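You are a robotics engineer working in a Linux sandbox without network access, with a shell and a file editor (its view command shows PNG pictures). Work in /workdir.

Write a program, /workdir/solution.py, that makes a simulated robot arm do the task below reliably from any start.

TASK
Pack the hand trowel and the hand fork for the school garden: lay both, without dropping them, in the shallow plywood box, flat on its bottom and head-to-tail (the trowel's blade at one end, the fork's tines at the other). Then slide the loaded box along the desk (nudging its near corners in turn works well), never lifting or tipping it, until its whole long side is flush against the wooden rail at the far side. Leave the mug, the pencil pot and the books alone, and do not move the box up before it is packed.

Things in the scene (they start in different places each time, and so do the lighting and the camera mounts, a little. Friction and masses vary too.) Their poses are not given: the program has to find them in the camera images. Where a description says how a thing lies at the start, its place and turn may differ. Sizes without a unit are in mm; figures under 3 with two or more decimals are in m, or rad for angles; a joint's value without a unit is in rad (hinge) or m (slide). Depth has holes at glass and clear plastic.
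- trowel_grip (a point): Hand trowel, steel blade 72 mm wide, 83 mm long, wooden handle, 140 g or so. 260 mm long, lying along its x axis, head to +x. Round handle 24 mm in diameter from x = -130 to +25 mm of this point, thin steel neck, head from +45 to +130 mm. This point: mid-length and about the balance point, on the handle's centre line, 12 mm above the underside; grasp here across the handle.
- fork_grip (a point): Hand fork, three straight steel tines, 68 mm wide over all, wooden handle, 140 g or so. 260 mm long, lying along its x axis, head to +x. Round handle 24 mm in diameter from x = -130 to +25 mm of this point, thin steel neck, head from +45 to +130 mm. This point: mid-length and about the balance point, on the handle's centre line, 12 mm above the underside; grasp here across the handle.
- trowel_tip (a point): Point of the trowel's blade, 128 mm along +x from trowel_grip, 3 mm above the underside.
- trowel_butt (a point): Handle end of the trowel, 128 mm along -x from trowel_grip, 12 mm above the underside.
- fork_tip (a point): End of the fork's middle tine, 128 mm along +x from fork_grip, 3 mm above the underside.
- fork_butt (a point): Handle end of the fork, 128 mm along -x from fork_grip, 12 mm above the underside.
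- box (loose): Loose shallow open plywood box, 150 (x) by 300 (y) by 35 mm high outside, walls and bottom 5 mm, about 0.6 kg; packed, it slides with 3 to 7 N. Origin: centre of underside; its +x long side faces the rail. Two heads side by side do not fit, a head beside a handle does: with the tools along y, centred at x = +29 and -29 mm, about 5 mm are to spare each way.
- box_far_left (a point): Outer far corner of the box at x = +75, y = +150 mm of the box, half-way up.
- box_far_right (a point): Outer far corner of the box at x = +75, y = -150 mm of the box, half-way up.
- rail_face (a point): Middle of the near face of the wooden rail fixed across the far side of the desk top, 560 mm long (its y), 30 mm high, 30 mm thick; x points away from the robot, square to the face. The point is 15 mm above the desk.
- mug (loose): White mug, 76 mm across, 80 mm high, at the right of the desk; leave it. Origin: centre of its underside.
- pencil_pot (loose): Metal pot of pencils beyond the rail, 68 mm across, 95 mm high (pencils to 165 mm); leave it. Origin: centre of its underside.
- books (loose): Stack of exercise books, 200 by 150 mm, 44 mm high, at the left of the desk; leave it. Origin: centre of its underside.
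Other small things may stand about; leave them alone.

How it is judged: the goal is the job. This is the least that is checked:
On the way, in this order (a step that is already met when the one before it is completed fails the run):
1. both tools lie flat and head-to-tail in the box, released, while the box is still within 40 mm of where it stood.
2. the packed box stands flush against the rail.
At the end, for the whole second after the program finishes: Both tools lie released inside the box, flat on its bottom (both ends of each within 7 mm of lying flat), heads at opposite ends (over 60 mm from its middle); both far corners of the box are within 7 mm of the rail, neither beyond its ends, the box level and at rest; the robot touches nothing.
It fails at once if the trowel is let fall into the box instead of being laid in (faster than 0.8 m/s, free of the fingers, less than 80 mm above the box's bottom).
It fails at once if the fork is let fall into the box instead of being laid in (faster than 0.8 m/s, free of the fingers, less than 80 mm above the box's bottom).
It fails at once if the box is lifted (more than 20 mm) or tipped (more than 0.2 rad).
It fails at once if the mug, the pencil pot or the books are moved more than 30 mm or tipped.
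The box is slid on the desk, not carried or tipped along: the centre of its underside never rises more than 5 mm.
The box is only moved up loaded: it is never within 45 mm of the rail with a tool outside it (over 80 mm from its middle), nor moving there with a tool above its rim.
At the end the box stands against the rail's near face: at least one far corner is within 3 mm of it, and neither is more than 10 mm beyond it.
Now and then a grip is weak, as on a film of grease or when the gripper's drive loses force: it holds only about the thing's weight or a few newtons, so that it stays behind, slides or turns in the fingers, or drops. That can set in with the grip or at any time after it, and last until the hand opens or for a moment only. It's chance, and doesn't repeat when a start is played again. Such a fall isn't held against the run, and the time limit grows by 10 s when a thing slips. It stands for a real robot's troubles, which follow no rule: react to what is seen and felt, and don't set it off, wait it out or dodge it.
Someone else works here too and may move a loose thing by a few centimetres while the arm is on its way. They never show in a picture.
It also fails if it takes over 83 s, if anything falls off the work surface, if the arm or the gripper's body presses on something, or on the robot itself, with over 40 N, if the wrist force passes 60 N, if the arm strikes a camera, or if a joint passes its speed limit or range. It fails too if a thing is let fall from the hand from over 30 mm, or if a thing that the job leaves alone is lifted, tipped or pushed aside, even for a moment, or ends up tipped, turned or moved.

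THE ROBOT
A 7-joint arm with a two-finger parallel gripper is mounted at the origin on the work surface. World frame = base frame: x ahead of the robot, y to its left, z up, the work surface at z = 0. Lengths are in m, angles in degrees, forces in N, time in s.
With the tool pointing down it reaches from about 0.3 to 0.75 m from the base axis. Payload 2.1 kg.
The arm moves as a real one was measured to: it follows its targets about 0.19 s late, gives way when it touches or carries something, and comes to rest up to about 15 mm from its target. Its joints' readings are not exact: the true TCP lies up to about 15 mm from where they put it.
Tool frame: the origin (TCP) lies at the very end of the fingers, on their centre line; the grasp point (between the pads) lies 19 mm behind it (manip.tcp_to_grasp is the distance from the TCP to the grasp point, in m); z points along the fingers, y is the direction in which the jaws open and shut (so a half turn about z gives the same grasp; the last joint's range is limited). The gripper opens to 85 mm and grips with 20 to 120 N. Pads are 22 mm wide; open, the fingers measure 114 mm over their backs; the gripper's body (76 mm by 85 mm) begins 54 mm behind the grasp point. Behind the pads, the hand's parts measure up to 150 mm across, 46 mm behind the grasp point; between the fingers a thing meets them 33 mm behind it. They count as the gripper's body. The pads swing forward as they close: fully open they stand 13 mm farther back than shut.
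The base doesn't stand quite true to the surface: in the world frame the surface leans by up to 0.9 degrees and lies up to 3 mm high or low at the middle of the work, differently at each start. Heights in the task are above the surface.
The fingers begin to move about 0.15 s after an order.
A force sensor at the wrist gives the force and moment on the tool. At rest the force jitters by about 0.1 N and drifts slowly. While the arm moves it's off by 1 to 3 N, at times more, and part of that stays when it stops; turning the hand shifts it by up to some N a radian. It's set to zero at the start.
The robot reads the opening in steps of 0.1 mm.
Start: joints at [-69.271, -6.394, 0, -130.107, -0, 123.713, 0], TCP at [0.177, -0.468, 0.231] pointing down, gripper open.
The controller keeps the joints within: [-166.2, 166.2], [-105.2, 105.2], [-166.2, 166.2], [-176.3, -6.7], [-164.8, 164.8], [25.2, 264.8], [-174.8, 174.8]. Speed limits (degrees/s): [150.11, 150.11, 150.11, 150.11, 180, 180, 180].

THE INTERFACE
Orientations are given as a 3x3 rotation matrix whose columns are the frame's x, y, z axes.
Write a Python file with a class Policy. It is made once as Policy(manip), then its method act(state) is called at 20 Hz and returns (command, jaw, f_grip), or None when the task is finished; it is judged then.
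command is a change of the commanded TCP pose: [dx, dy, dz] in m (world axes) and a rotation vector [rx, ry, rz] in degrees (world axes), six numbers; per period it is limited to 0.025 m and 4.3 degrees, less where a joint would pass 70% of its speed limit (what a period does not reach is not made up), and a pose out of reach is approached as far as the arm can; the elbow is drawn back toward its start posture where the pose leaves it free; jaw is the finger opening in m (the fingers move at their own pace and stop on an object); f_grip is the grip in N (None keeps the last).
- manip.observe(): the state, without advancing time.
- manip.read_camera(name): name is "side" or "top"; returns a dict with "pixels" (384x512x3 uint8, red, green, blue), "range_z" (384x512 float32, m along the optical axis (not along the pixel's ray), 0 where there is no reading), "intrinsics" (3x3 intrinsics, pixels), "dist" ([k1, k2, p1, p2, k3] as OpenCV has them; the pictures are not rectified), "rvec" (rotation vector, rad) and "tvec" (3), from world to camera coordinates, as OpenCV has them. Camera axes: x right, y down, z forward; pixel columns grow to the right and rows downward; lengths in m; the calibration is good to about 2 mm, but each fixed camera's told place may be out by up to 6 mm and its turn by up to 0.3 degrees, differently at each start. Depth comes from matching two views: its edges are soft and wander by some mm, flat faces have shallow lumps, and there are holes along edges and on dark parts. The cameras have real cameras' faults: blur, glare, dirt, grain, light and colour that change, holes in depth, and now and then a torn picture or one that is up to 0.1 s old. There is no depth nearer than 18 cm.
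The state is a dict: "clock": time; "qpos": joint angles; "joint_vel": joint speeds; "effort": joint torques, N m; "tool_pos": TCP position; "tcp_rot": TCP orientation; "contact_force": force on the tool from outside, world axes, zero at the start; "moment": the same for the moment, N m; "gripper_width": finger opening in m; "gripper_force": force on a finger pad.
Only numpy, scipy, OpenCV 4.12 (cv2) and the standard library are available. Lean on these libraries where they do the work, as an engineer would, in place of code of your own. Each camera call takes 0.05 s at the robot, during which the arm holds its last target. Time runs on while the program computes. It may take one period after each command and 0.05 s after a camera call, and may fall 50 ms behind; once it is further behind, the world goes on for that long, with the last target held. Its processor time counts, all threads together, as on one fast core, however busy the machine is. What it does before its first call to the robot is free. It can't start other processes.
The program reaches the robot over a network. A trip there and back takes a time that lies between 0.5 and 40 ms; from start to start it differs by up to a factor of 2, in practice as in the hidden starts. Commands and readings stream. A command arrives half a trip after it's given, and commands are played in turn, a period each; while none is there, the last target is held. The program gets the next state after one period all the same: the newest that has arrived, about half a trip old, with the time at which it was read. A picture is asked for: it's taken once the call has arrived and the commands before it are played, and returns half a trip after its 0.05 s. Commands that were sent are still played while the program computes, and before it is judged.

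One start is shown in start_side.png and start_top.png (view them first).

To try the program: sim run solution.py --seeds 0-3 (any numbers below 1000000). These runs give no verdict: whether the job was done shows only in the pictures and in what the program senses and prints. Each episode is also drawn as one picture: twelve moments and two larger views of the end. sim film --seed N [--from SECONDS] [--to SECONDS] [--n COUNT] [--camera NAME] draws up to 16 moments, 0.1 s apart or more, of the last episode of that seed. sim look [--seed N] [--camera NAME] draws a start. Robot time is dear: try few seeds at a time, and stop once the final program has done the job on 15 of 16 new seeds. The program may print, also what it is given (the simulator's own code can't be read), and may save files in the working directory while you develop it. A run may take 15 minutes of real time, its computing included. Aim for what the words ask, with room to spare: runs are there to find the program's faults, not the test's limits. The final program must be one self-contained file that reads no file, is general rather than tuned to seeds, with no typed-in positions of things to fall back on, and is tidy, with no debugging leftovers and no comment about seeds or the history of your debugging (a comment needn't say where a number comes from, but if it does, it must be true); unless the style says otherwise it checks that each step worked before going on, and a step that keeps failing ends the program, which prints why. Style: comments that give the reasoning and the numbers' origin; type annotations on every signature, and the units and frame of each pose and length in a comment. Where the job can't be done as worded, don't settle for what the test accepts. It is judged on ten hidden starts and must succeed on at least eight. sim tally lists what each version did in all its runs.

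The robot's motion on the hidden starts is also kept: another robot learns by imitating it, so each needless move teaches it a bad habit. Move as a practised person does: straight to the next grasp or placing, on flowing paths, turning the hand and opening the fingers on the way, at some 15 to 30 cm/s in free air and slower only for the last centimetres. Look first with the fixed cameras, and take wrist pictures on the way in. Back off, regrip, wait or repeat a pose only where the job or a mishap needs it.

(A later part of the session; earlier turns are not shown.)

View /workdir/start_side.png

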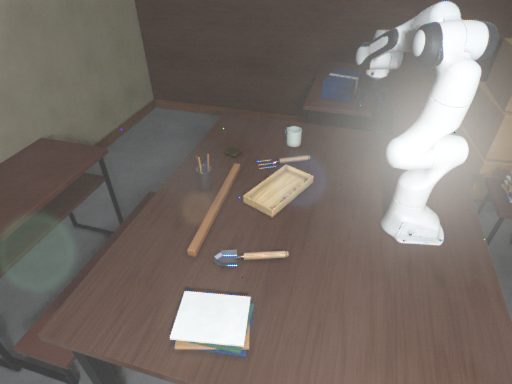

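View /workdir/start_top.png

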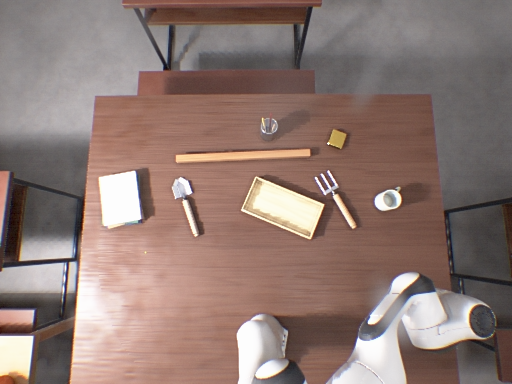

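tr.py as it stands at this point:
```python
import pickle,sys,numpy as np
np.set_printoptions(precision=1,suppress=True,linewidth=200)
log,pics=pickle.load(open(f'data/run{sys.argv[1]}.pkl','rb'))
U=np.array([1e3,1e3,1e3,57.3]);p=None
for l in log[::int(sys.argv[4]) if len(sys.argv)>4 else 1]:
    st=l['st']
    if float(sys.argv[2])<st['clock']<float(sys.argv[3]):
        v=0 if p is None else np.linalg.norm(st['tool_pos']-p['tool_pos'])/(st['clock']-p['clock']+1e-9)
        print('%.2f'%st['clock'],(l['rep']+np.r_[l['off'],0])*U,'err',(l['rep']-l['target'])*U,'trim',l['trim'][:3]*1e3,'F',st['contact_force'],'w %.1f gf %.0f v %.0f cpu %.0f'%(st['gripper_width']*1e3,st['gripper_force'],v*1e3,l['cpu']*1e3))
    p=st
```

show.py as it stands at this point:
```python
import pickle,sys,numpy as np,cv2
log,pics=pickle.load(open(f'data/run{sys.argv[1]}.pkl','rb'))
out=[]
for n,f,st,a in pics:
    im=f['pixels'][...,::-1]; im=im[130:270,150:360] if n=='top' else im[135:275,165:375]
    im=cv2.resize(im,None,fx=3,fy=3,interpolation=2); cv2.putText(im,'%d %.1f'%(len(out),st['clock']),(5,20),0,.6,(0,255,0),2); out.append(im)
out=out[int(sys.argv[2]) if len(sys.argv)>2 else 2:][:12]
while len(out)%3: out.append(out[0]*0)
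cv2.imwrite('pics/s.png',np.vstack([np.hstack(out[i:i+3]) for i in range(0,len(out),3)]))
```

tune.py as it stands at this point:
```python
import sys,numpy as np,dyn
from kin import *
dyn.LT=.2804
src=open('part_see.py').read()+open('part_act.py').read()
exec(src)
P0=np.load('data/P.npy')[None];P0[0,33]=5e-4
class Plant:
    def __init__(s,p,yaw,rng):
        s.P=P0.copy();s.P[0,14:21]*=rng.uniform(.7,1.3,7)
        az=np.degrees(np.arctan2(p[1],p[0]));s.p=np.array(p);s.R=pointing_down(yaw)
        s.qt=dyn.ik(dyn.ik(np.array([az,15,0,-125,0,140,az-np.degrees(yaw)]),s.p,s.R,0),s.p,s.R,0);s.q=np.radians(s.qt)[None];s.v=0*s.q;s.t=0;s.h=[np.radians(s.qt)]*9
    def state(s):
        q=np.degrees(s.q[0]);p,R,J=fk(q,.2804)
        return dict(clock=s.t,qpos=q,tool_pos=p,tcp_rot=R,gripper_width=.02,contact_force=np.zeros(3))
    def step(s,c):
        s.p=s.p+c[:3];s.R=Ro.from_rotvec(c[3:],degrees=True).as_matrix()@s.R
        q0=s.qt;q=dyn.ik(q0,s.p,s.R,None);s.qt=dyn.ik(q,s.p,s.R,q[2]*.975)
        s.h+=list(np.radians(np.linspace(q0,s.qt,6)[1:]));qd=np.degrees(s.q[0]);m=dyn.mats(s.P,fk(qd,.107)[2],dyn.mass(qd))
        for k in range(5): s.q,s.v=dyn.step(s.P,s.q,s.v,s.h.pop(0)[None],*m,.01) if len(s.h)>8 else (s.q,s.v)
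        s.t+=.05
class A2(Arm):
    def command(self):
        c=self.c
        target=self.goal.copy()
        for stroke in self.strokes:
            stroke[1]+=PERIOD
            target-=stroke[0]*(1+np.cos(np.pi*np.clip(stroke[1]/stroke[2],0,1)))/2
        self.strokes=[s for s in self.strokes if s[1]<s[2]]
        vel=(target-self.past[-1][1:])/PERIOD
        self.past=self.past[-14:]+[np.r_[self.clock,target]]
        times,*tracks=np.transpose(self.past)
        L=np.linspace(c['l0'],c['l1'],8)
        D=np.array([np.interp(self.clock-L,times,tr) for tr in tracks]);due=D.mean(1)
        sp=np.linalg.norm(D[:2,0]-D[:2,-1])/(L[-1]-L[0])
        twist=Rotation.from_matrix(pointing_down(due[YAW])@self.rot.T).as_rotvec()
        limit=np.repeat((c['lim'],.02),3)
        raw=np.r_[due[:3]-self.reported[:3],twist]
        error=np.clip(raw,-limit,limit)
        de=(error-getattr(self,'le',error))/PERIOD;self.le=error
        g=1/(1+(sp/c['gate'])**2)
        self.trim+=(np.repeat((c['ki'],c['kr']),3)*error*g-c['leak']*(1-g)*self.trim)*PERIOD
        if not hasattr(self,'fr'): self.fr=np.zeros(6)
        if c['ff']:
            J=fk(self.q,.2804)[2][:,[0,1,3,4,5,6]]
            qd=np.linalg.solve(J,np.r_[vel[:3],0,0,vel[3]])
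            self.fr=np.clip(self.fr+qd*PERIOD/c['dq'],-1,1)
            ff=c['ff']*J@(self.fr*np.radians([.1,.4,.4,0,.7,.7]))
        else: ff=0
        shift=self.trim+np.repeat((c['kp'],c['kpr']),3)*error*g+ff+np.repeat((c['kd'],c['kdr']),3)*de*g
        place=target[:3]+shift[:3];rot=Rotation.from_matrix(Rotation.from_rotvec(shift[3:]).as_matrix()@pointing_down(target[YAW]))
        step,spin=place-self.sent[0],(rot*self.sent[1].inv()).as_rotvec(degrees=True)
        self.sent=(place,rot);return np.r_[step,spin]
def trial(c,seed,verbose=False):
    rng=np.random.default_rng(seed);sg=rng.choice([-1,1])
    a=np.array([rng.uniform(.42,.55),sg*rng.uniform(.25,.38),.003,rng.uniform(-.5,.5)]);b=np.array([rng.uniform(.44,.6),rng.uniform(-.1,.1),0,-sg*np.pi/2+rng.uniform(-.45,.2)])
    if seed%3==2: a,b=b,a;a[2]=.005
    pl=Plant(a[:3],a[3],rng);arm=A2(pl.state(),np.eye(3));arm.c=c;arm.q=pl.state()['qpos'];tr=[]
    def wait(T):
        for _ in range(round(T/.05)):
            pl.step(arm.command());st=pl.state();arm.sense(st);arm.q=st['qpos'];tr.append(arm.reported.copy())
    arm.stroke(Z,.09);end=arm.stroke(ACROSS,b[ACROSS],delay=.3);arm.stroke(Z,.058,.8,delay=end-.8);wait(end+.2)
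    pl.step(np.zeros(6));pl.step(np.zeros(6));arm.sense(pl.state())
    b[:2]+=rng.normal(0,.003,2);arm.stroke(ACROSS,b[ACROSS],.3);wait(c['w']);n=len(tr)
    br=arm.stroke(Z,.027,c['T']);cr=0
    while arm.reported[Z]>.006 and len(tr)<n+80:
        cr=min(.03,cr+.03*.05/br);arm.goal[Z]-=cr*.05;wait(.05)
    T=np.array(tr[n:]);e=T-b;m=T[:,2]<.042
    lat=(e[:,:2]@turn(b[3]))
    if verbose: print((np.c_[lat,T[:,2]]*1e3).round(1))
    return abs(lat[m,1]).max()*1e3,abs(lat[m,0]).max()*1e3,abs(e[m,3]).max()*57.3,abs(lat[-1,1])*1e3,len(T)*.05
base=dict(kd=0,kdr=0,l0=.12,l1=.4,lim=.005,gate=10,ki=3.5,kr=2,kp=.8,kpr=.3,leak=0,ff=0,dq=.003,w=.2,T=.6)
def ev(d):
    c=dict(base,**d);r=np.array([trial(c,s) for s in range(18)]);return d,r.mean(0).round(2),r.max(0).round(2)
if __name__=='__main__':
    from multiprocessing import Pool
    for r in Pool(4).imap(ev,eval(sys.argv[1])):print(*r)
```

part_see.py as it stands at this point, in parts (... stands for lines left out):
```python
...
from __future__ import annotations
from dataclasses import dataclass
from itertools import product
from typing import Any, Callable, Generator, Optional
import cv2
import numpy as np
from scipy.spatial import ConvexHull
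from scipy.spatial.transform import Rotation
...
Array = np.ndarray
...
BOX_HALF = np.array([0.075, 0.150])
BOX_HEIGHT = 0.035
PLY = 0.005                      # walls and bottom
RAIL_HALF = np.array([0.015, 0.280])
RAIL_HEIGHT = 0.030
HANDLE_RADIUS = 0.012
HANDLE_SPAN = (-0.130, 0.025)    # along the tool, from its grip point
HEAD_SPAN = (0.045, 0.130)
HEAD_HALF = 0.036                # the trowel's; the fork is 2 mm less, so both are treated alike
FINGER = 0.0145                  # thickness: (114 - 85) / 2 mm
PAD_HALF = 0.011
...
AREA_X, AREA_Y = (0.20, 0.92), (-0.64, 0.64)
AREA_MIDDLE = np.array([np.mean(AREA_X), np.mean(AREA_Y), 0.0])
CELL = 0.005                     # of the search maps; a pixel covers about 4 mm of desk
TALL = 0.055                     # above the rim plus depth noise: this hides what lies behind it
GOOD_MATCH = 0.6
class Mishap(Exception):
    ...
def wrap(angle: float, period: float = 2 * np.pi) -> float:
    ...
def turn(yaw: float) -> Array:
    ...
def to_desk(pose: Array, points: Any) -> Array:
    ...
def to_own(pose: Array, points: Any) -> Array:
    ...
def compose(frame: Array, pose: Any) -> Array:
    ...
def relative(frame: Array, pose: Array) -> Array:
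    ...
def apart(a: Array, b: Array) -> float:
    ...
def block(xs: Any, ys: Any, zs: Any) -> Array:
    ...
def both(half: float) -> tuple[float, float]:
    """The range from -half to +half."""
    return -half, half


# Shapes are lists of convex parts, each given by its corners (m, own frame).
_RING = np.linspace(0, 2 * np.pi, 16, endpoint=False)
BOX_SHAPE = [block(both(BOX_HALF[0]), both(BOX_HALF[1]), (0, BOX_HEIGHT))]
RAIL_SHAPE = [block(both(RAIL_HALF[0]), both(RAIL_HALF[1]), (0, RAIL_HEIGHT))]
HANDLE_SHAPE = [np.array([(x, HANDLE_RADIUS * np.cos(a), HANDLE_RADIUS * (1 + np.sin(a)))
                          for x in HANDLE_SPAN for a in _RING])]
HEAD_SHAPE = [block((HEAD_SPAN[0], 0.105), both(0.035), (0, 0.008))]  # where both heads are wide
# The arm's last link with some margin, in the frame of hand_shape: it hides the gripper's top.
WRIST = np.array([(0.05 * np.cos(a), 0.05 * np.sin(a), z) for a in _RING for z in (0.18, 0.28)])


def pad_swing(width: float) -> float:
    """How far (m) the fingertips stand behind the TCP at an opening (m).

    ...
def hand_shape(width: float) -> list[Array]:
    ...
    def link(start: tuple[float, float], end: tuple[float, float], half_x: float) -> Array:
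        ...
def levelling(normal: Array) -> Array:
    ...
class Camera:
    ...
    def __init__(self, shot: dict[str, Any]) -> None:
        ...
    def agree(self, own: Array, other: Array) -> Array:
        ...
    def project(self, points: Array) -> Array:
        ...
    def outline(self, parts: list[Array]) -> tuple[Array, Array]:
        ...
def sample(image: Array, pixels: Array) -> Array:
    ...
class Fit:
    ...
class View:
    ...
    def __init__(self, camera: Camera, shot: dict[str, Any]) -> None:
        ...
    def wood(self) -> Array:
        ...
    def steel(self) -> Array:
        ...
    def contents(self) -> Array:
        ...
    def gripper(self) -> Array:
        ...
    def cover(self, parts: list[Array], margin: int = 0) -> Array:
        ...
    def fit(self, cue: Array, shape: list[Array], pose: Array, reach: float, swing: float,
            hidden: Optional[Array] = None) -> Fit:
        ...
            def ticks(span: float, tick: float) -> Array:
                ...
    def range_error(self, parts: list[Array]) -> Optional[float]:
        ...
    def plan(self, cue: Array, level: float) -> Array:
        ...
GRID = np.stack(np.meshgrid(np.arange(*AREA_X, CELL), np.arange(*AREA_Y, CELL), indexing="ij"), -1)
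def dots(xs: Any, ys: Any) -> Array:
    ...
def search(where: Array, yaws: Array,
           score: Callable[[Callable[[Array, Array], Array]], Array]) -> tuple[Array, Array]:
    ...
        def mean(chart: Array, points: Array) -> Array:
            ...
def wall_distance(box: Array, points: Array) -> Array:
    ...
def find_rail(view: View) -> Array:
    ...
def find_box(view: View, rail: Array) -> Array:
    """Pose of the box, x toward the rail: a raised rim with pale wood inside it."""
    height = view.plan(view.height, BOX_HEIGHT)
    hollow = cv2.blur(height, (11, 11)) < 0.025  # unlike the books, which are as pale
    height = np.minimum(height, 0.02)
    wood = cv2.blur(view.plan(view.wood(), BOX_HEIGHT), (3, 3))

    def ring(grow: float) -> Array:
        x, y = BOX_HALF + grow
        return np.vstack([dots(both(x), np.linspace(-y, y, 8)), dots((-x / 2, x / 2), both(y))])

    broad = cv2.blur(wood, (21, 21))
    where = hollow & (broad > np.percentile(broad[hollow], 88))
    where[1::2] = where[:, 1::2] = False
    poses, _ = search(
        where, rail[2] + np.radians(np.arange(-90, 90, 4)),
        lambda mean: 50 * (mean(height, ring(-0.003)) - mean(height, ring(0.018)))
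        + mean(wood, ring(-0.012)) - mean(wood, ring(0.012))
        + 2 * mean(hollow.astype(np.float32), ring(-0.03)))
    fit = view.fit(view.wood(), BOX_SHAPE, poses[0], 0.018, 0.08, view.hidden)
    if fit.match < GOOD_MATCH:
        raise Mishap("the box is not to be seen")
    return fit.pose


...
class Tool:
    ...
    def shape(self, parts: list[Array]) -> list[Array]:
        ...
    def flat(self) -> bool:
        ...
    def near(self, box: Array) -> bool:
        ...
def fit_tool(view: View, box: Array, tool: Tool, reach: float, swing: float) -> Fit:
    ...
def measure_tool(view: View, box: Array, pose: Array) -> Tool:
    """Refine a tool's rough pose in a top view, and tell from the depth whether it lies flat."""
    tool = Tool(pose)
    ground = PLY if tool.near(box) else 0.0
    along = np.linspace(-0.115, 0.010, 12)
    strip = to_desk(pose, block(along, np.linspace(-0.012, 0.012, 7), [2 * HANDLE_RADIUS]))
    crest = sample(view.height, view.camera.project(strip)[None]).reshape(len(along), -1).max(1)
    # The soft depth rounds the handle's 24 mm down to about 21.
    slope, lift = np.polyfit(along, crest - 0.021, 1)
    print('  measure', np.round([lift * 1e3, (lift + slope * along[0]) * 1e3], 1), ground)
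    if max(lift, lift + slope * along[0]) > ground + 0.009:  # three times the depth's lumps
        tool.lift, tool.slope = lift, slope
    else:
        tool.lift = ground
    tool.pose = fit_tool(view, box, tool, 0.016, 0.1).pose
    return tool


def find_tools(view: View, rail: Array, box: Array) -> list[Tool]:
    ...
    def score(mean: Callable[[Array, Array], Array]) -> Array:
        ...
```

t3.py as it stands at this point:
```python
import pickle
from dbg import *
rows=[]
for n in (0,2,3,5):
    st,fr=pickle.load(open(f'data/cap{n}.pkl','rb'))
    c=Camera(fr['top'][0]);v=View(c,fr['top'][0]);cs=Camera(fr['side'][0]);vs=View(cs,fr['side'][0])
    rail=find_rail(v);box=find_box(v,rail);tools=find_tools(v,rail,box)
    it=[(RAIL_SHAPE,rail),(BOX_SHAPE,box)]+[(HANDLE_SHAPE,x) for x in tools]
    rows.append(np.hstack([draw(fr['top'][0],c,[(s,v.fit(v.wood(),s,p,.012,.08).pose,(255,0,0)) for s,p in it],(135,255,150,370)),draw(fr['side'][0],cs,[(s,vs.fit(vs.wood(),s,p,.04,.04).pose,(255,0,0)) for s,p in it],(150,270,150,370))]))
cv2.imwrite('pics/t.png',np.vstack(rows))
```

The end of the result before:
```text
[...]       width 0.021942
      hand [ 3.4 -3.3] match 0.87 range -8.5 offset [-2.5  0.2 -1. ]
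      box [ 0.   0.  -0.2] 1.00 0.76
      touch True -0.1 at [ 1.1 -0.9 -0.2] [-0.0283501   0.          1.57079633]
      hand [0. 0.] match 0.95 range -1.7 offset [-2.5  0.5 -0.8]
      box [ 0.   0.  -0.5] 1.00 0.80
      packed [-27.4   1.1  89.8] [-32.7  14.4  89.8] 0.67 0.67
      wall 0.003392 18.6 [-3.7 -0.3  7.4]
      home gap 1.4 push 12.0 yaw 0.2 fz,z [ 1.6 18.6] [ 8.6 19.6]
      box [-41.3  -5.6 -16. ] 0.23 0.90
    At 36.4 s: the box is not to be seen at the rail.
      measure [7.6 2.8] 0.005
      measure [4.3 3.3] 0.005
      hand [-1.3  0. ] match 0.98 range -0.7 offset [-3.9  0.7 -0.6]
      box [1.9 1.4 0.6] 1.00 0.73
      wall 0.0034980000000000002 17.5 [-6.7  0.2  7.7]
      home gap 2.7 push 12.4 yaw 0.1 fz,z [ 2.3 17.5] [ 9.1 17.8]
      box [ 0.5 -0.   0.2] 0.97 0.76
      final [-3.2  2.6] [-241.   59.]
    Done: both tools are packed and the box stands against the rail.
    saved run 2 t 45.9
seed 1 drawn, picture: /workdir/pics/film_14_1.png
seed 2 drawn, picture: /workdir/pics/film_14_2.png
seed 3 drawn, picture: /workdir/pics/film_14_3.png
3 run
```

```bash
cd /workdir; python tr.py 2 3.7 5.2; python tr.py 2 19.2 20.3; python - <<'E'
import pickle,numpy as np
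for n in range(4):
    log,_=pickle.load(open(f'data/run{n}.pkl','rb'));F=np.array([l['st']['contact_force'] for l in log]);d=F[1:-1]-(F[2:]+F[:-2])/2
    print(n,[(round(log[i+1]['st']['clock'],2),d[i].round(0).tolist()) for i in np.where(np.linalg.norm(d,axis=1)>7)[0]])
E
python show.py 3 8
```

View /workdir/pics/s.png

```text
3.73 [ 448.5 -310.1   55.1  -16.1] err [-1.4 -1.3 13.9 -0.2] trim [-1.1 -0.6  0.6] F [-0.7 -0.1  1.2] w 53.5 gf 0 v 25 cpu 0
3.78 [ 448.8 -310.    52.7  -16.1] err [-1.1 -1.2 16.4 -0.2] trim [-1.  -0.5  0.3] F [-0.5  0.1  1.2] w 53.5 gf 0 v 48 cpu 1
3.83 [ 449.2 -309.8   49.1  -16. ] err [-0.8 -1.  17.8 -0.1] trim [-0.9 -0.3  0. ] F [-0.3  0.7  0.7] w 53.5 gf 0 v 73 cpu 0
3.88 [ 449.5 -309.5   44.3  -16. ] err [-0.5 -0.6 18.  -0.1] trim [-0.9 -0.3 -0.2] F [-0.9  0.6  0.6] w 53.5 gf 0 v 96 cpu 0
3.93 [ 449.6 -309.1   38.6  -16. ] err [-0.4 -0.2 17.1 -0.1] trim [-0.9 -0.2 -0.3] F [-0.4  1.1  1.2] w 53.5 gf 0 v 115 cpu 2
3.98 [ 449.5 -308.6   32.3  -16. ] err [-0.5  0.3 15.2 -0. ] trim [-0.8 -0.3 -0.3] F [-0.3 -0.7  0.6] w 53.5 gf 0 v 125 cpu 0
4.03 [ 449.1 -308.2   26.1  -16. ] err [-0.9  0.7 12.8 -0.1] trim [-0.7 -0.3 -0.2] F [-0.1 -0.5 -0.2] w 53.5 gf 0 v 126 cpu 1
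4.08 [ 448.6 -307.9   20.3  -16. ] err [-1.3  1.  10.3 -0.1] trim [-0.6 -0.4  0. ] F [-0.8  0.4 -0.4] w 53.5 gf 0 v 116 cpu 0
4.13 [ 448.1 -307.7   15.3  -16. ] err [-1.9  1.2  8.  -0.1] trim [-0.4 -0.5  0.3] F [-0.4  0.3 -1.2] w 53.5 gf 0 v 99 cpu 0
4.18 [ 447.8 -307.7   11.5  -16.1] err [-2.2  1.2  6.5 -0.1] trim [-0.2 -0.7  0.5] F [-0.5  0.6 -1.6] w 53.5 gf 0 v 77 cpu 1
4.23 [ 447.8 -308.     8.9  -16.1] err [-2.2  0.9  5.9 -0.2] trim [ 0.  -0.8  0.7] F [-0.4  0.4 -0.9] w 53.5 gf 0 v 53 cpu 2
4.28 [ 448.2 -308.4    7.2  -16.1] err [-1.8  0.5  6.  -0.2] trim [ 0.2 -0.8  0.8] F [-0.7  0.4 -0.4] w 53.5 gf 0 v 35 cpu 2
4.33 [ 448.7 -308.8    6.2  -16.1] err [-1.3  0.1  6.7 -0.1] trim [ 0.3 -0.8  0.7] F [-1.2 -0.4 -0.6] w 53.5 gf 0 v 24 cpu 0
4.38 [ 449.2 -309.1    5.3  -16.1] err [-0.8 -0.2  7.4 -0.1] trim [ 0.4 -0.8  0.5] F [-1.  -0.2  0.1] w 53.5 gf 0 v 21 cpu 0
4.43 [ 449.6 -309.2    4.3  -16. ] err [-0.4 -0.3  7.9 -0.1] trim [ 0.4 -0.8  0.2] F [-1.   0.1  0.5] w 53.5 gf 0 v 22 cpu 0
4.48 [ 449.7 -309.1    2.9  -16. ] err [-0.2 -0.2  8.  -0.1] trim [ 0.5 -0.8 -0.1] F [-0.8  0.5  0.5] w 53.5 gf 0 v 28 cpu 0
4.53 [ 449.6 -308.9    1.   -16. ] err [-0.3  0.   7.7 -0. ] trim [ 0.5 -0.8 -0.3] F [-1.2  0.6  0. ] w 53.5 gf 0 v 37 cpu 1
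4.58 [ 449.4 -308.6   -1.1  -15.9] err [-0.6  0.3  7.1 -0. ] trim [ 0.6 -0.8 -0.6] F [-0.7  0.5  0.5] w 53.5 gf 0 v 43 cpu 0
4.63 [ 449.2 -308.5   -3.2  -15.9] err [ 0.  0.  0. -0.] trim [0. 0. 0.] F [-10.    5.5  32.2] w 53.5 gf 18 v 42 cpu 0
4.68 [ 449.7 -308.7   -2.8  -15.9] err [ 0.5 -0.2  0.4  0. ] trim [-0.  0. -0.] F [-0.5  0.4  0.8] w 53.5 gf 0 v 13 cpu 1
4.73 [ 449.8 -308.9   -3.   -15.9] err [ 0.6 -0.4  0.2  0. ] trim [-0.1  0.1 -0.1] F [-3.8  5.2  7.9] w 53.5 gf 4 v 6 cpu 0
4.78 [ 450.  -308.9   -2.8  -15.9] err [ 0.8 -0.4  0.4  0. ] trim [-0.2  0.1 -0.1] F [-3.1  2.1  2. ] w 53.5 gf 1 v 5 cpu 1
4.83 [ 450.  -309.    -2.8  -15.9] err [ 0.8 -0.5  0.4  0.1] trim [-0.3  0.2 -0.1] F [-0.7  0.4 -0.3] w 53.5 gf 0 v 2 cpu 1
4.88 [ 449.9 -309.1   -2.8  -15.9] err [ 0.7 -0.6  0.4  0.1] trim [-0.3  0.2 -0.2] F [-1.   0.4  0.3] w 53.5 gf 0 v 2 cpu 0
4.93 [ 449.9 -309.1   -2.8  -15.9] err [ 0.7 -0.6  0.4  0.1] trim [-0.4  0.3 -0.2] F [-0.7  0.5  0. ] w 53.5 gf 0 v 2 cpu 1
4.98 [ 449.8 -309.2   -2.8  -15.9] err [ 0.6 -0.7  0.4  0.1] trim [-0.5  0.3 -0.3] F [-0.9  0.5  0.1] w 53.5 gf 0 v 1 cpu 0
5.03 [ 449.8 -309.2   -2.8  -15.9] err [ 0.6 -0.7  0.4  0.1] trim [-0.5  0.4 -0.3] F [-0.7  0.5  0.1] w 53.5 gf 0 v 1 cpu 0
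5.08 [ 449.8 -309.2   -2.8  -15.8] err [ 0.6 -0.7  0.4  0.1] trim [-0.6  0.5 -0.3] F [-0.7  0.1  0.4] w 53.5 gf 0 v 0 cpu 1
5.13 [ 449.8 -309.2   -2.8  -15.8] err [ 0.6 -0.7  0.1  0.1] trim [-0.6  0.5 -0.4] F [-0.6  0.2  0.5] w 53.5 gf 0 v 0 cpu 0
5.18 [ 449.8 -309.2   -2.9  -15.8] err [ 0.6 -0.7 -0.8  0.1] trim [-0.7  0.6 -0.4] F [-0.7  0.5  0.6] w 53.5 gf 0 v 1 cpu 1
19.24 [472.1 311.2  24.7  25.3] err [-0.1 -1.7 11.4 -0.9] trim [ 1.9  0.8 -1.1] F [-1.1 -0.7  0. ] w 53.5 gf 0 v 111 cpu 1
19.29 [472.  311.6  19.7  25.3] err [-0.3 -1.3  9.7 -0.9] trim [ 1.9  0.9 -0.8] F [-1.  -0.4 -0.7] w 53.5 gf 0 v 100 cpu 0
19.34 [472.  311.9  15.4  25.3] err [-0.3 -1.   8.1 -0.9] trim [ 1.9  1.  -0.6] F [-1.8 -0.6 -0.6] w 53.5 gf 0 v 86 cpu 0
19.39 [472.3 312.   11.9  25.3] err [-0.  -0.9  6.9 -0.9] trim [ 1.9  1.1 -0.3] F [-1.1 -0.5 -0.9] w 53.5 gf 0 v 70 cpu 2
19.44 [472.6 311.9   9.3  25.3] err [ 0.3 -1.   6.2 -0.9] trim [ 1.9  1.2 -0.2] F [-1.9 -0.3 -0.2] w 53.5 gf 0 v 54 cpu 2
19.49 [473.  311.8   7.3  25.3] err [ 0.7 -1.1  6.1 -0.9] trim [ 1.8  1.3 -0.1] F [-1.  -0.5 -0.4] w 53.5 gf 0 v 41 cpu 0
19.54 [473.2 311.7   5.7  25.3] err [ 1.  -1.2  6.2 -0.9] trim [ 1.7  1.5 -0.2] F [-0.5 -0.2 -0.3] w 53.5 gf 0 v 31 cpu 0
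19.59 [473.4 311.7   4.3  25.3] err [ 1.1 -1.2  6.4 -0.9] trim [ 1.6  1.6 -0.2] F [-1.  -0.1  0.3] w 53.5 gf 0 v 27 cpu 0
19.64 [473.3 311.7   3.   25.4] err [ 1.  -1.3  6.6 -0.9] trim [ 1.5  1.7 -0.4] F [-1.1 -0.   0.5] w 53.5 gf 0 v 28 cpu 0
19.69 [473.1 311.8   1.5  25.4] err [ 0.8 -1.1  6.6 -0.8] trim [ 1.4  1.8 -0.5] F [-1.   0.   0.4] w 53.5 gf 0 v 30 cpu 0
19.74 [472.8 311.9  -0.2  25.5] err [ 0.6 -1.   6.5 -0.8] trim [ 1.4  1.9 -0.7] F [-1.  -0.1  0.4] w 53.5 gf 0 v 34 cpu 1
19.79 [472.8 312.1  -1.7  25.5] err [ 0.   0.   0.  -0.7] trim [0. 0. 0.] F [-10.7  -7.4  31.1] w 53.5 gf 18 v 30 cpu 1
19.84 [473.3 312.4  -1.4  25.6] err [ 0.5  0.3  0.3 -0.7] trim [-0. -0. -0.] F [-1.  -0.2  1.3] w 53.5 gf 0 v 13 cpu 0
19.89 [473.4 312.5  -1.5  25.7] err [ 0.6  0.4  0.2 -0.6] trim [-0.1 -0.1 -0. ] F [-4.8 -3.   7.9] w 53.5 gf 4 v 4 cpu 0
19.94 [473.5 312.4  -1.3  25.8] err [ 0.8  0.4  0.4 -0.5] trim [-0.2 -0.1 -0.1] F [-4.1 -0.9  2.4] w 53.5 gf 1 v 5 cpu 0
19.99 [473.6 312.3  -1.3  25.8] err [ 0.9  0.2  0.3 -0.4] trim [-0.3 -0.1 -0.1] F [-2.4  1.2  2. ] w 53.5 gf 1 v 3 cpu 0
20.04 [473.6 312.4  -1.4  25.8] err [ 0.9  0.3  0.3 -0.4] trim [-0.4 -0.2 -0.1] F [-2.2 -0.   2.9] w 53.5 gf 2 v 2 cpu 0
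20.09 [473.6 312.4  -1.4  25.8] err [ 0.9  0.3  0.3 -0.4] trim [-0.4 -0.2 -0.2] F [-2.5 -0.2  4.1] w 53.5 gf 2 v 1 cpu 0
20.14 [473.6 312.4  -1.4  25.9] err [ 0.9  0.3  0.3 -0.4] trim [-0.5 -0.2 -0.2] F [-2.5 -0.1  3.2] w 53.5 gf 2 v 0 cpu 0
20.19 [473.6 312.4  -1.4  25.9] err [ 0.9  0.3  0.3 -0.4] trim [-0.6 -0.3 -0.2] F [-2.5 -0.1  3.5] w 53.5 gf 2 v 0 cpu 0
20.24 [473.7 312.4  -1.4  25.9] err [ 0.9  0.3  0.3 -0.3] trim [-0.7 -0.3 -0.3] F [-2.5  0.1  3.3] w 53.5 gf 2 v 0 cpu 0
20.29 [473.7 312.4  -1.4  25.9] err [ 0.9  0.3  0.1 -0.3] trim [-0.8 -0.3 -0.3] F [-2.5  0.   3.5] w 53.5 gf 2 v 0 cpu 0
0 [(11.97, [6.0, 3.0, -15.0]), (12.02, [-11.0, -5.0, 23.0]), (12.15, [4.0, 2.0, -9.0]), (16.43, [-3.0, -0.0, 8.0])]
1 [(4.33, [4.0, -3.0, -9.0]), (4.38, [-7.0, 6.0, 17.0]), (4.43, [4.0, -4.0, -9.0]), (12.24, [4.0, 3.0, -12.0]), (12.29, [-8.0, -6.0, 23.0]), (12.34, [5.0, 4.0, -14.0]), (16.55, [5.0, 1.0, -15.0]), (16.6, [-9.0, -2.0, 28.0]), (16.65, [5.0, 1.0, -15.0]), (19.18, [5.0, -5.0, -7.0]), (19.23, [-6.0, 4.0, 9.0]), (19.28, [4.0, -1.0, -7.0]), (29.48, [7.0, 1.0, -7.0]), (29.52, [-12.0, -2.0, 12.0]), (29.57, [7.0, 1.0, -7.0])]
2 [(4.58, [5.0, -3.0, -16.0]), (4.63, [-9.0, 5.0, 32.0]), (4.68, [6.0, -5.0, -19.0]), (4.73, [-2.0, 4.0, 7.0]), (10.18, [3.0, -4.0, -9.0]), (10.22, [-5.0, 8.0, 16.0]), (10.28, [2.0, -5.0, -7.0]), (10.43, [-3.0, -6.0, 5.0]), (10.62, [-3.0, -1.0, 8.0]), (19.74, [5.0, 4.0, -15.0]), (19.79, [-10.0, -7.0, 30.0]), (19.84, [7.0, 5.0, -18.0]), (25.41, [4.0, 3.0, -14.0]), (25.46, [-7.0, -4.0, 27.0]), (25.51, [4.0, 2.0, -15.0]), (25.61, [-2.0, 4.0, -7.0]), (25.66, [2.0, -7.0, 10.0]), (25.86, [-2.0, -3.0, 10.0]), (43.17, [6.0, 0.0, -5.0]), (43.22, [-9.0, 0.0, 4.0])]
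3 [(4.9, [3.0, -4.0, -8.0]), (4.95, [-6.0, 7.0, 15.0]), (5.0, [3.0, -4.0, -8.0]), (5.15, [-2.0, -5.0, 5.0]), (9.48, [3.0, 1.0, -15.0]), (9.53, [-8.0, -3.0, 28.0]), (9.58, [4.0, 1.0, -14.0]), (13.37, [3.0, 2.0, -7.0]), (13.42, [-3.0, -2.0, 7.0]), (13.52, [-2.0, -2.0, 8.0]), (17.48, [4.0, -0.0, -7.0]), (17.52, [-8.0, -1.0, 11.0]), (17.57, [5.0, 1.0, -5.0]), (29.3, [5.0, 1.0, -12.0]), (29.35, [-9.0, -3.0, 14.0]), (35.86, [6.0, 1.0, -24.0]), (35.91, [-7.0, 1.0, 42.0]), (35.96, [-0.0, -1.0, -17.0]), (43.17, [5.0, 1.0, -19.0]), (43.22, [-9.0, -2.0, 36.0]), (43.27, [6.0, 2.0, -21.0]), (43.32, [-2.0, -2.0, 8.0]), (50.38, [5.0, 1.0, -8.0]), (50.42, [-6.0, -1.0, 10.0]), (56.88, [5.0, 1.0, -10.0]), (56.93, [-6.0, -1.0, 10.0])]
```

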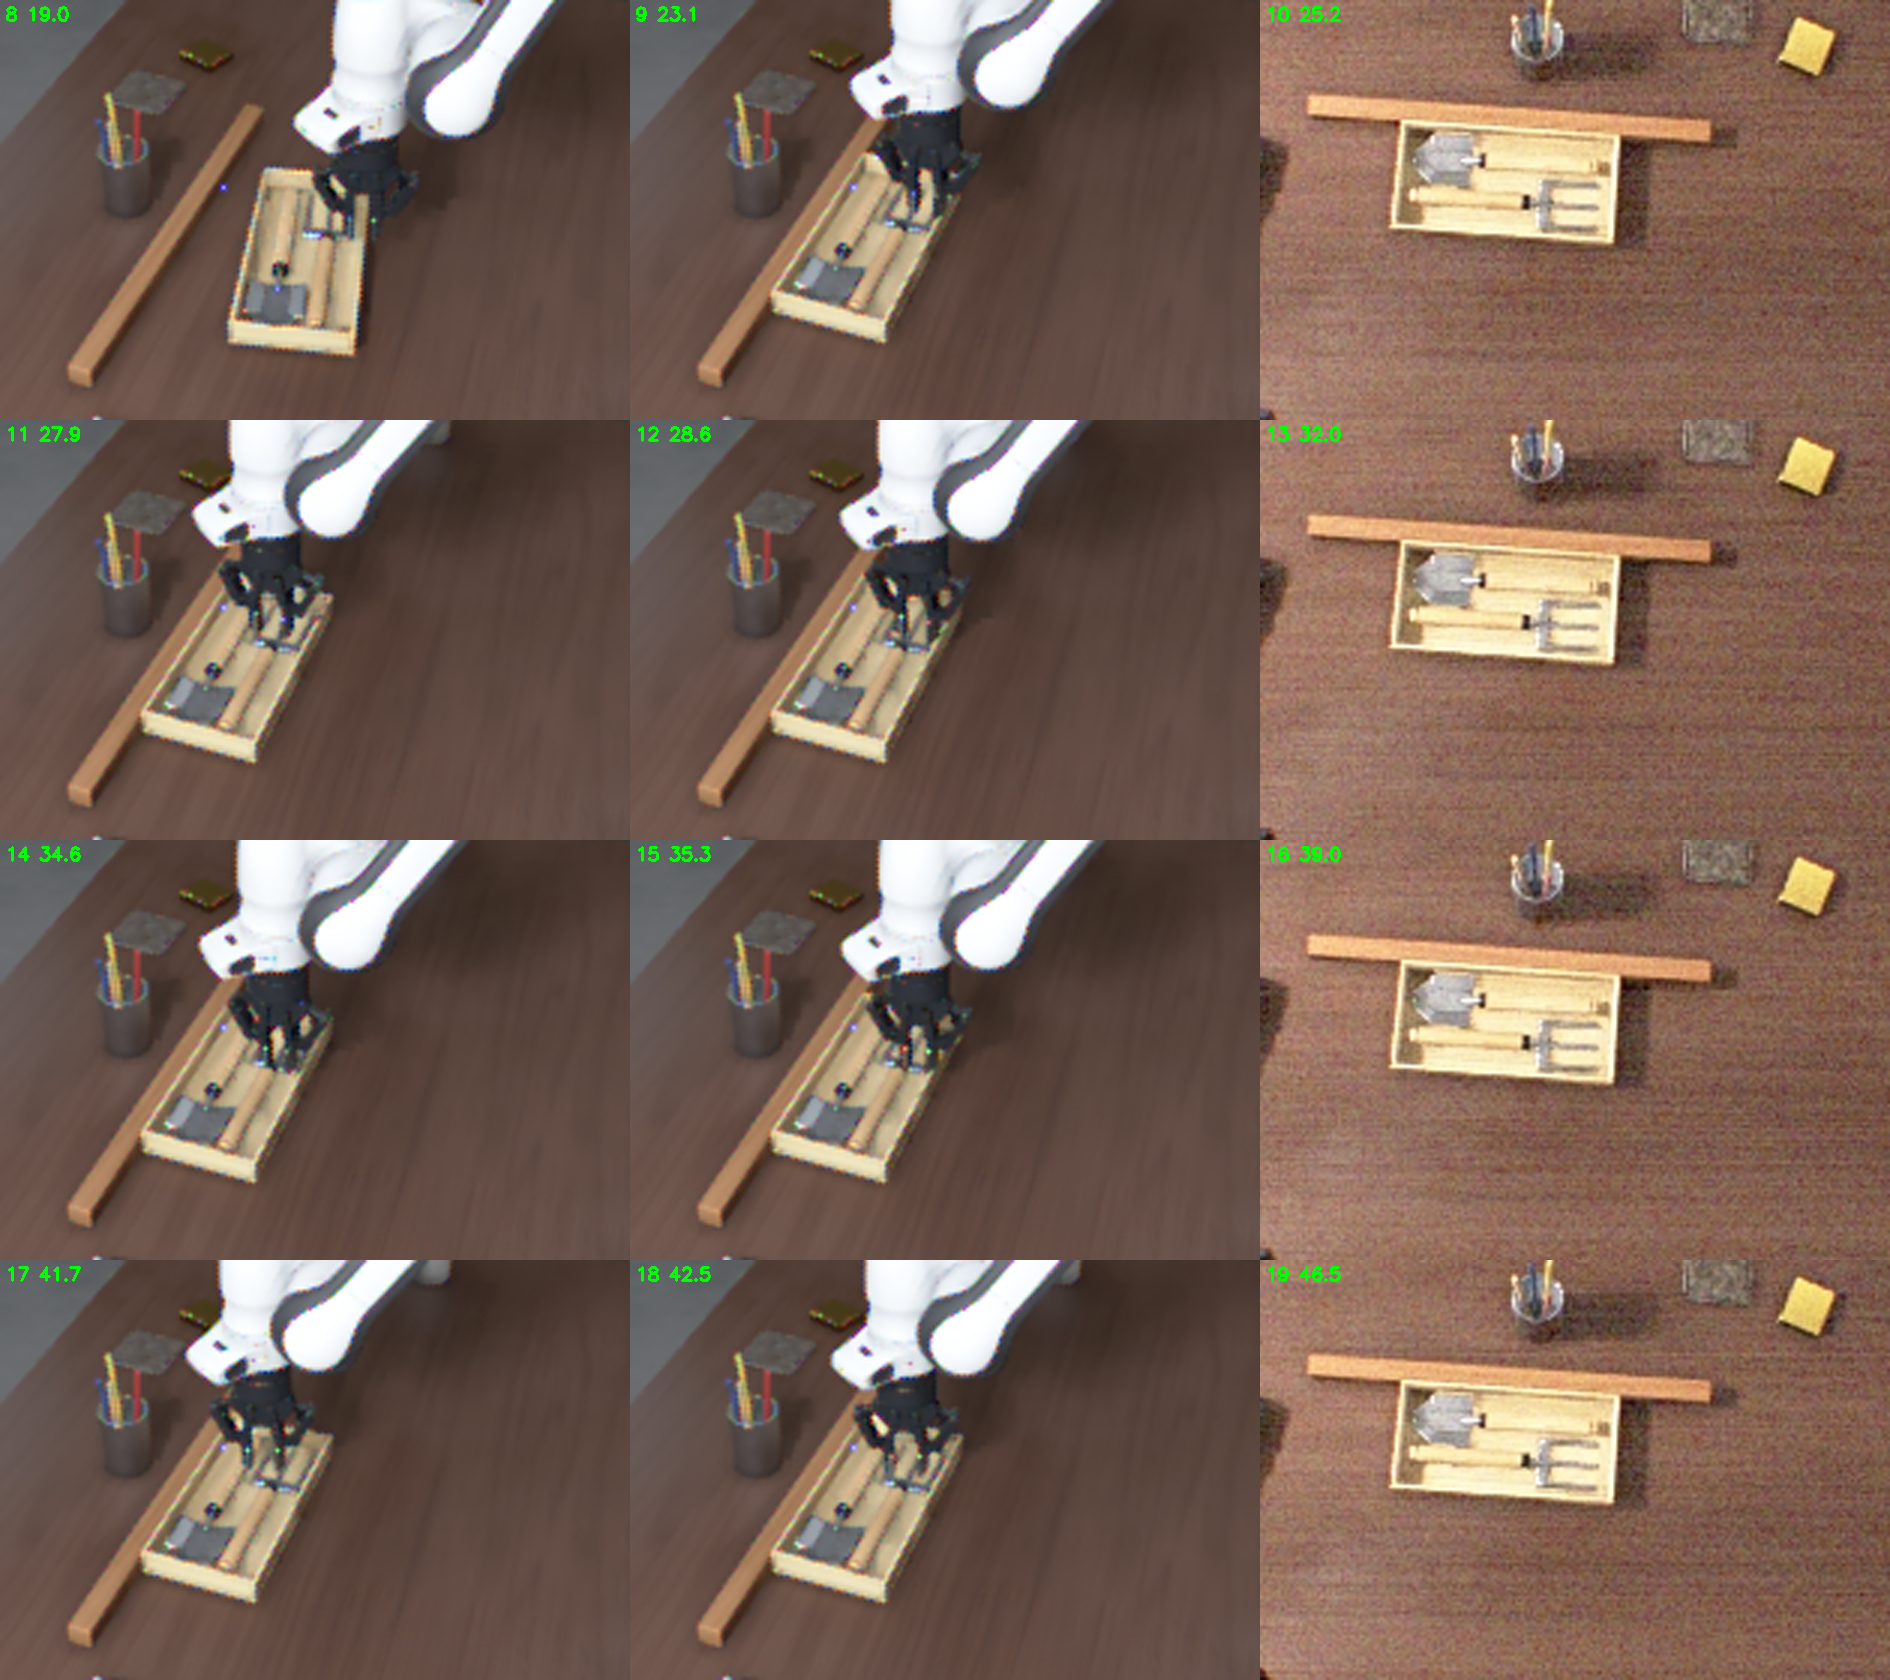

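```bash
cd /workdir; python - <<'E'
s=open('part_see.py').read()
s=s.replace("""HEAD_SHAPE = [block((HEAD_SPAN[0], 0.105), both(0.035), (0, 0.008))]  # where both heads are wide
""","""# A head is the trowel's pointed blade, whose sides and back the fork's outline shares.
HEAD_SHAPE = [np.vstack([block((HEAD_SPAN[0], 0.100), both(0.035), (0.002, 0.008)),
                         (HEAD_SPAN[1], 0, 0.003)])]
""")
s=s.replace("""    wood = cv2.blur(view.plan(view.wood(), BOX_HEIGHT), (3, 3))
""","""    wood = cv2.blur(view.plan(view.wood(), BOX_HEIGHT), (3, 3))
    on_rail = (np.abs(to_own(rail, GRID)) < RAIL_HALF + 0.003).all(-1)
    height[on_rail], wood[on_rail] = 0, np.median(wood)  # or it passes for the box's far wall
""").replace("""BOX_SHAPE, poses[0], 0.018, 0.08, view.hidden)""","""BOX_SHAPE, poses[0], 0.016, 0.08,
                   view.hidden | view.cover([to_desk(rail, RAIL_SHAPE[0])], 2))""")
open('part_see.py','w').write(s)
E
cat > t5.py <<'E'
import pickle,sys
exec(open('part_see.py').read().replace("    print('  measure'","    0 and print('  measure'"));exec(open('dbg.py').read().split('\n',1)[1])
np.set_printoptions(precision=1,suppress=True,linewidth=200)
U=np.array([1e3,1e3,57.3]);out=[]
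for n,sg in ((0,1),(1,1),(2,-1),(3,1)):
    log,pics=pickle.load(open(f'data/run{n}.pkl','rb'))
    cams={p[0]:Camera(p[1]) for p in pics[:2]};rail=find_rail(View(cams['top'],pics[0][1]))
    for k,(nm,f,st,a) in enumerate(pics[2:],2):
        v=View(cams[nm],f)
        if nm=='top' and abs(st['tool_pos'][0])<.3:
            box=find_box(v,rail);ts=find_tools(v,rail,box);print(n,k,'survey',relative(rail,box)*U,[(relative(box,t.pose)*U,round(t.lift*1e3),round(t.slope,2)) for t in ts]);continue
        b=v.fit(v.wood(),BOX_SHAPE,a['box'],.03,.05,v.hidden)
        if b.match<.8 or b.seen<.5 or k>9: continue
        r=[];it=[]
        for slot in ((.03,0,sg*1.5708),(-.0268,0,-sg*1.5708)):
            t=Tool(compose(b.pose,slot),PLY);ft=fit_tool(v,b.pose,t,.008,.03);r.append('%s m %.2f s %.2f'%(relative(t.pose,ft.pose)*U,ft.match,ft.seen));it.append((t.shape(HANDLE_SHAPE+HEAD_SHAPE),ft.pose,(0,0,255)))
        print(n,k,nm,r)
        if k>=6 and len(out)<15:
            u=cams[nm].project(np.r_[b.pose[:2],0]).astype(int);g=np.clip((v.contents()+1.2)*110,0,255).astype(np.uint8)
            out.append(draw(dict(pixels=np.dstack([g]*3)),cams[nm],it,(u[1]-38,u[1]+38,u[0]-45,u[0]+45)))
while len(out)%5: out.append(out[0]*0)
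cv2.imwrite('pics/t.png',np.vstack([np.hstack(out[i:i+5]) for i in range(0,len(out),5)]))
E
python t5.py
```

View /workdir/pics/t.png

```text
0 2 side ['[10.7 19.1  2.1] m 0.06 s 1.00', '[-13.9  -2.6  -2.1] m 0.17 s 1.00']
0 3 top ['[-19.2  10.5   2.1] m 0.07 s 0.72', '[10.5 19.2 -0.9] m 0.00 s 0.79']
0 4 side ['[14.8  4.7 -1.5] m 0.32 s 0.49', '[-11.2 -12.2   1.8] m 0.20 s 1.00']
0 5 side ['[ 4.9 -2.8 -0.3] m 0.66 s 0.65', '[-14.3  -6.4  -1.5] m 0.19 s 0.91']
0 7 top ['[ 6.8  2.7 -2.1] m 0.88 s 1.00', '[-13.8  -8.1  -1.2] m 0.00 s 1.00']
0 8 side ['[13.  -3.8 -2.1] m 0.74 s 0.56', '[-11.7  -5.5  -2.1] m 0.27 s 0.57']
0 9 side ['[13.   3.2  2.1] m 0.78 s 0.65', '[1.3 9.5 2.1] m 0.76 s 0.51']
1 2 side ['[ -6.4 -17.5  -0.3] m 0.16 s 1.00', '[-7.8 13.8  2.1] m 0.32 s 1.00']
1 3 side ['[ 3.6 -2.5  1.2] m 0.21 s 0.53', '[-5.1 14.7  2.1] m 0.25 s 0.88']
1 5 top ['[ 8.   3.1 -0.6] m 0.79 s 1.00', '[ 0.  16.2 -2.1] m 0.14 s 1.00']
1 6 side ['[  7.1 -14.   -1.5] m 0.58 s 0.51', '[-10.1   7.5  -0.6] m 0.38 s 0.54']
1 7 side ['[6.5 4.2 1.2] m 0.65 s 0.78', '[-6.8  1.8 -2.1] m 0.88 s 0.72']
1 9 survey [-90.8 -51.    0. ] [(array([-25.6,  -1.1, -94.6]), 5, 0.0), (array([20.3,  9.8, 95.8]), 5, 0.0)]
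2 2 side ['[ -8.6 -16.3   2.1] m 0.15 s 1.00', '[ 9.5 -3.2  2.1] m 0.12 s 1.00']
2 3 side ['[ -6.3 -20.5   0.3] m 0.20 s 1.00', '[ 4.7 -5.9  2.1] m 0.23 s 1.00']
2 4 survey [-216.3 -176.9  -29.3] [(array([  66.1, -223.7,   15.3]), 0, 0.0), (array([-213.9,  330.7,   55. ]), 0, 0.0)]
2 5 side ['[ -6.9 -19.3   0.9] m 0.10 s 1.00', '[ 6.6 -3.3  2.1] m 0.28 s 1.00']
2 6 side ['[ 0.7 18.1 -2.1] m 0.40 s 0.43', '[ 8.9 -5.   2.1] m 0.22 s 1.00']
2 8 survey [-216.3 -176.9  -29.3] [(array([ 29.1,  -6.7, -88.1]), 5, 0.0), (array([-214.5,  330.4,   55. ]), 0, 0.0)]
2 13 survey [-91.6 -94.2   0.4] [(array([ 26.8,  -8.6, -87.5]), 5, 0.0), (array([-34.1,   5.2,  89. ]), 5, 0.0)]
3 2 side ['[17.4  9.9  0.3] m 0.18 s 1.00', '[-13.1   6.9   0.3] m 0.10 s 1.00']
3 3 side ['[17.6 11.3  0.6] m 0.14 s 1.00', '[-11.2   2.4  -2.1] m 0.19 s 1.00']
3 4 side ['[17.9 12.7  2.1] m 0.45 s 0.33', '[-10.4  11.2   1.5] m 0.24 s 0.57']
3 6 top ['[ 4.4  1.3 -0.6] m 0.91 s 1.00', '[-12.7  17.9  -2.1] m 0.29 s 1.00']
3 7 side ['[12.2 -0.1 -1.5] m 0.81 s 0.79', '[-12.5  -5.2  -0.9] m 0.29 s 0.29']
3 8 side ['[12.  -0.8 -1.2] m 0.76 s 1.00', '[5.5 0.3 0. ] m 0.88 s 0.71']
3 10 survey [-92.6  -1.9  -0.2] [(array([30. ,  9.9, 92.4]), 5, 0.0), (array([-30.3,  -4.2, -86.3]), 5, 0.0)]
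3 13 survey [-93.3  -1.9  -0.2] [(array([29.3,  9.5, 92.1]), 5, 0.0), (array([-29.7,  -7.8, -86.8]), 5, 0.0)]
3 16 survey [-93.3  -1.9  -0.2] [(array([29.5,  7. , 92.1]), 5, 0.0), (array([-30.9,   0.4, -87.4]), 5, 0.0)]
3 19 survey [-92.6  -1.9  -0.2] [(array([29.5,  7. , 93.5]), 5, 0.0), (array([-29.3,  -0.5, -85.5]), 5, 0.0)]
3 22 survey [-93.3  -1.9  -0.2] [(array([29.4,  9.1, 93.6]), 5, 0.0), (array([-15.2,   0.1, -97. ]), 5, 0.0)]
```

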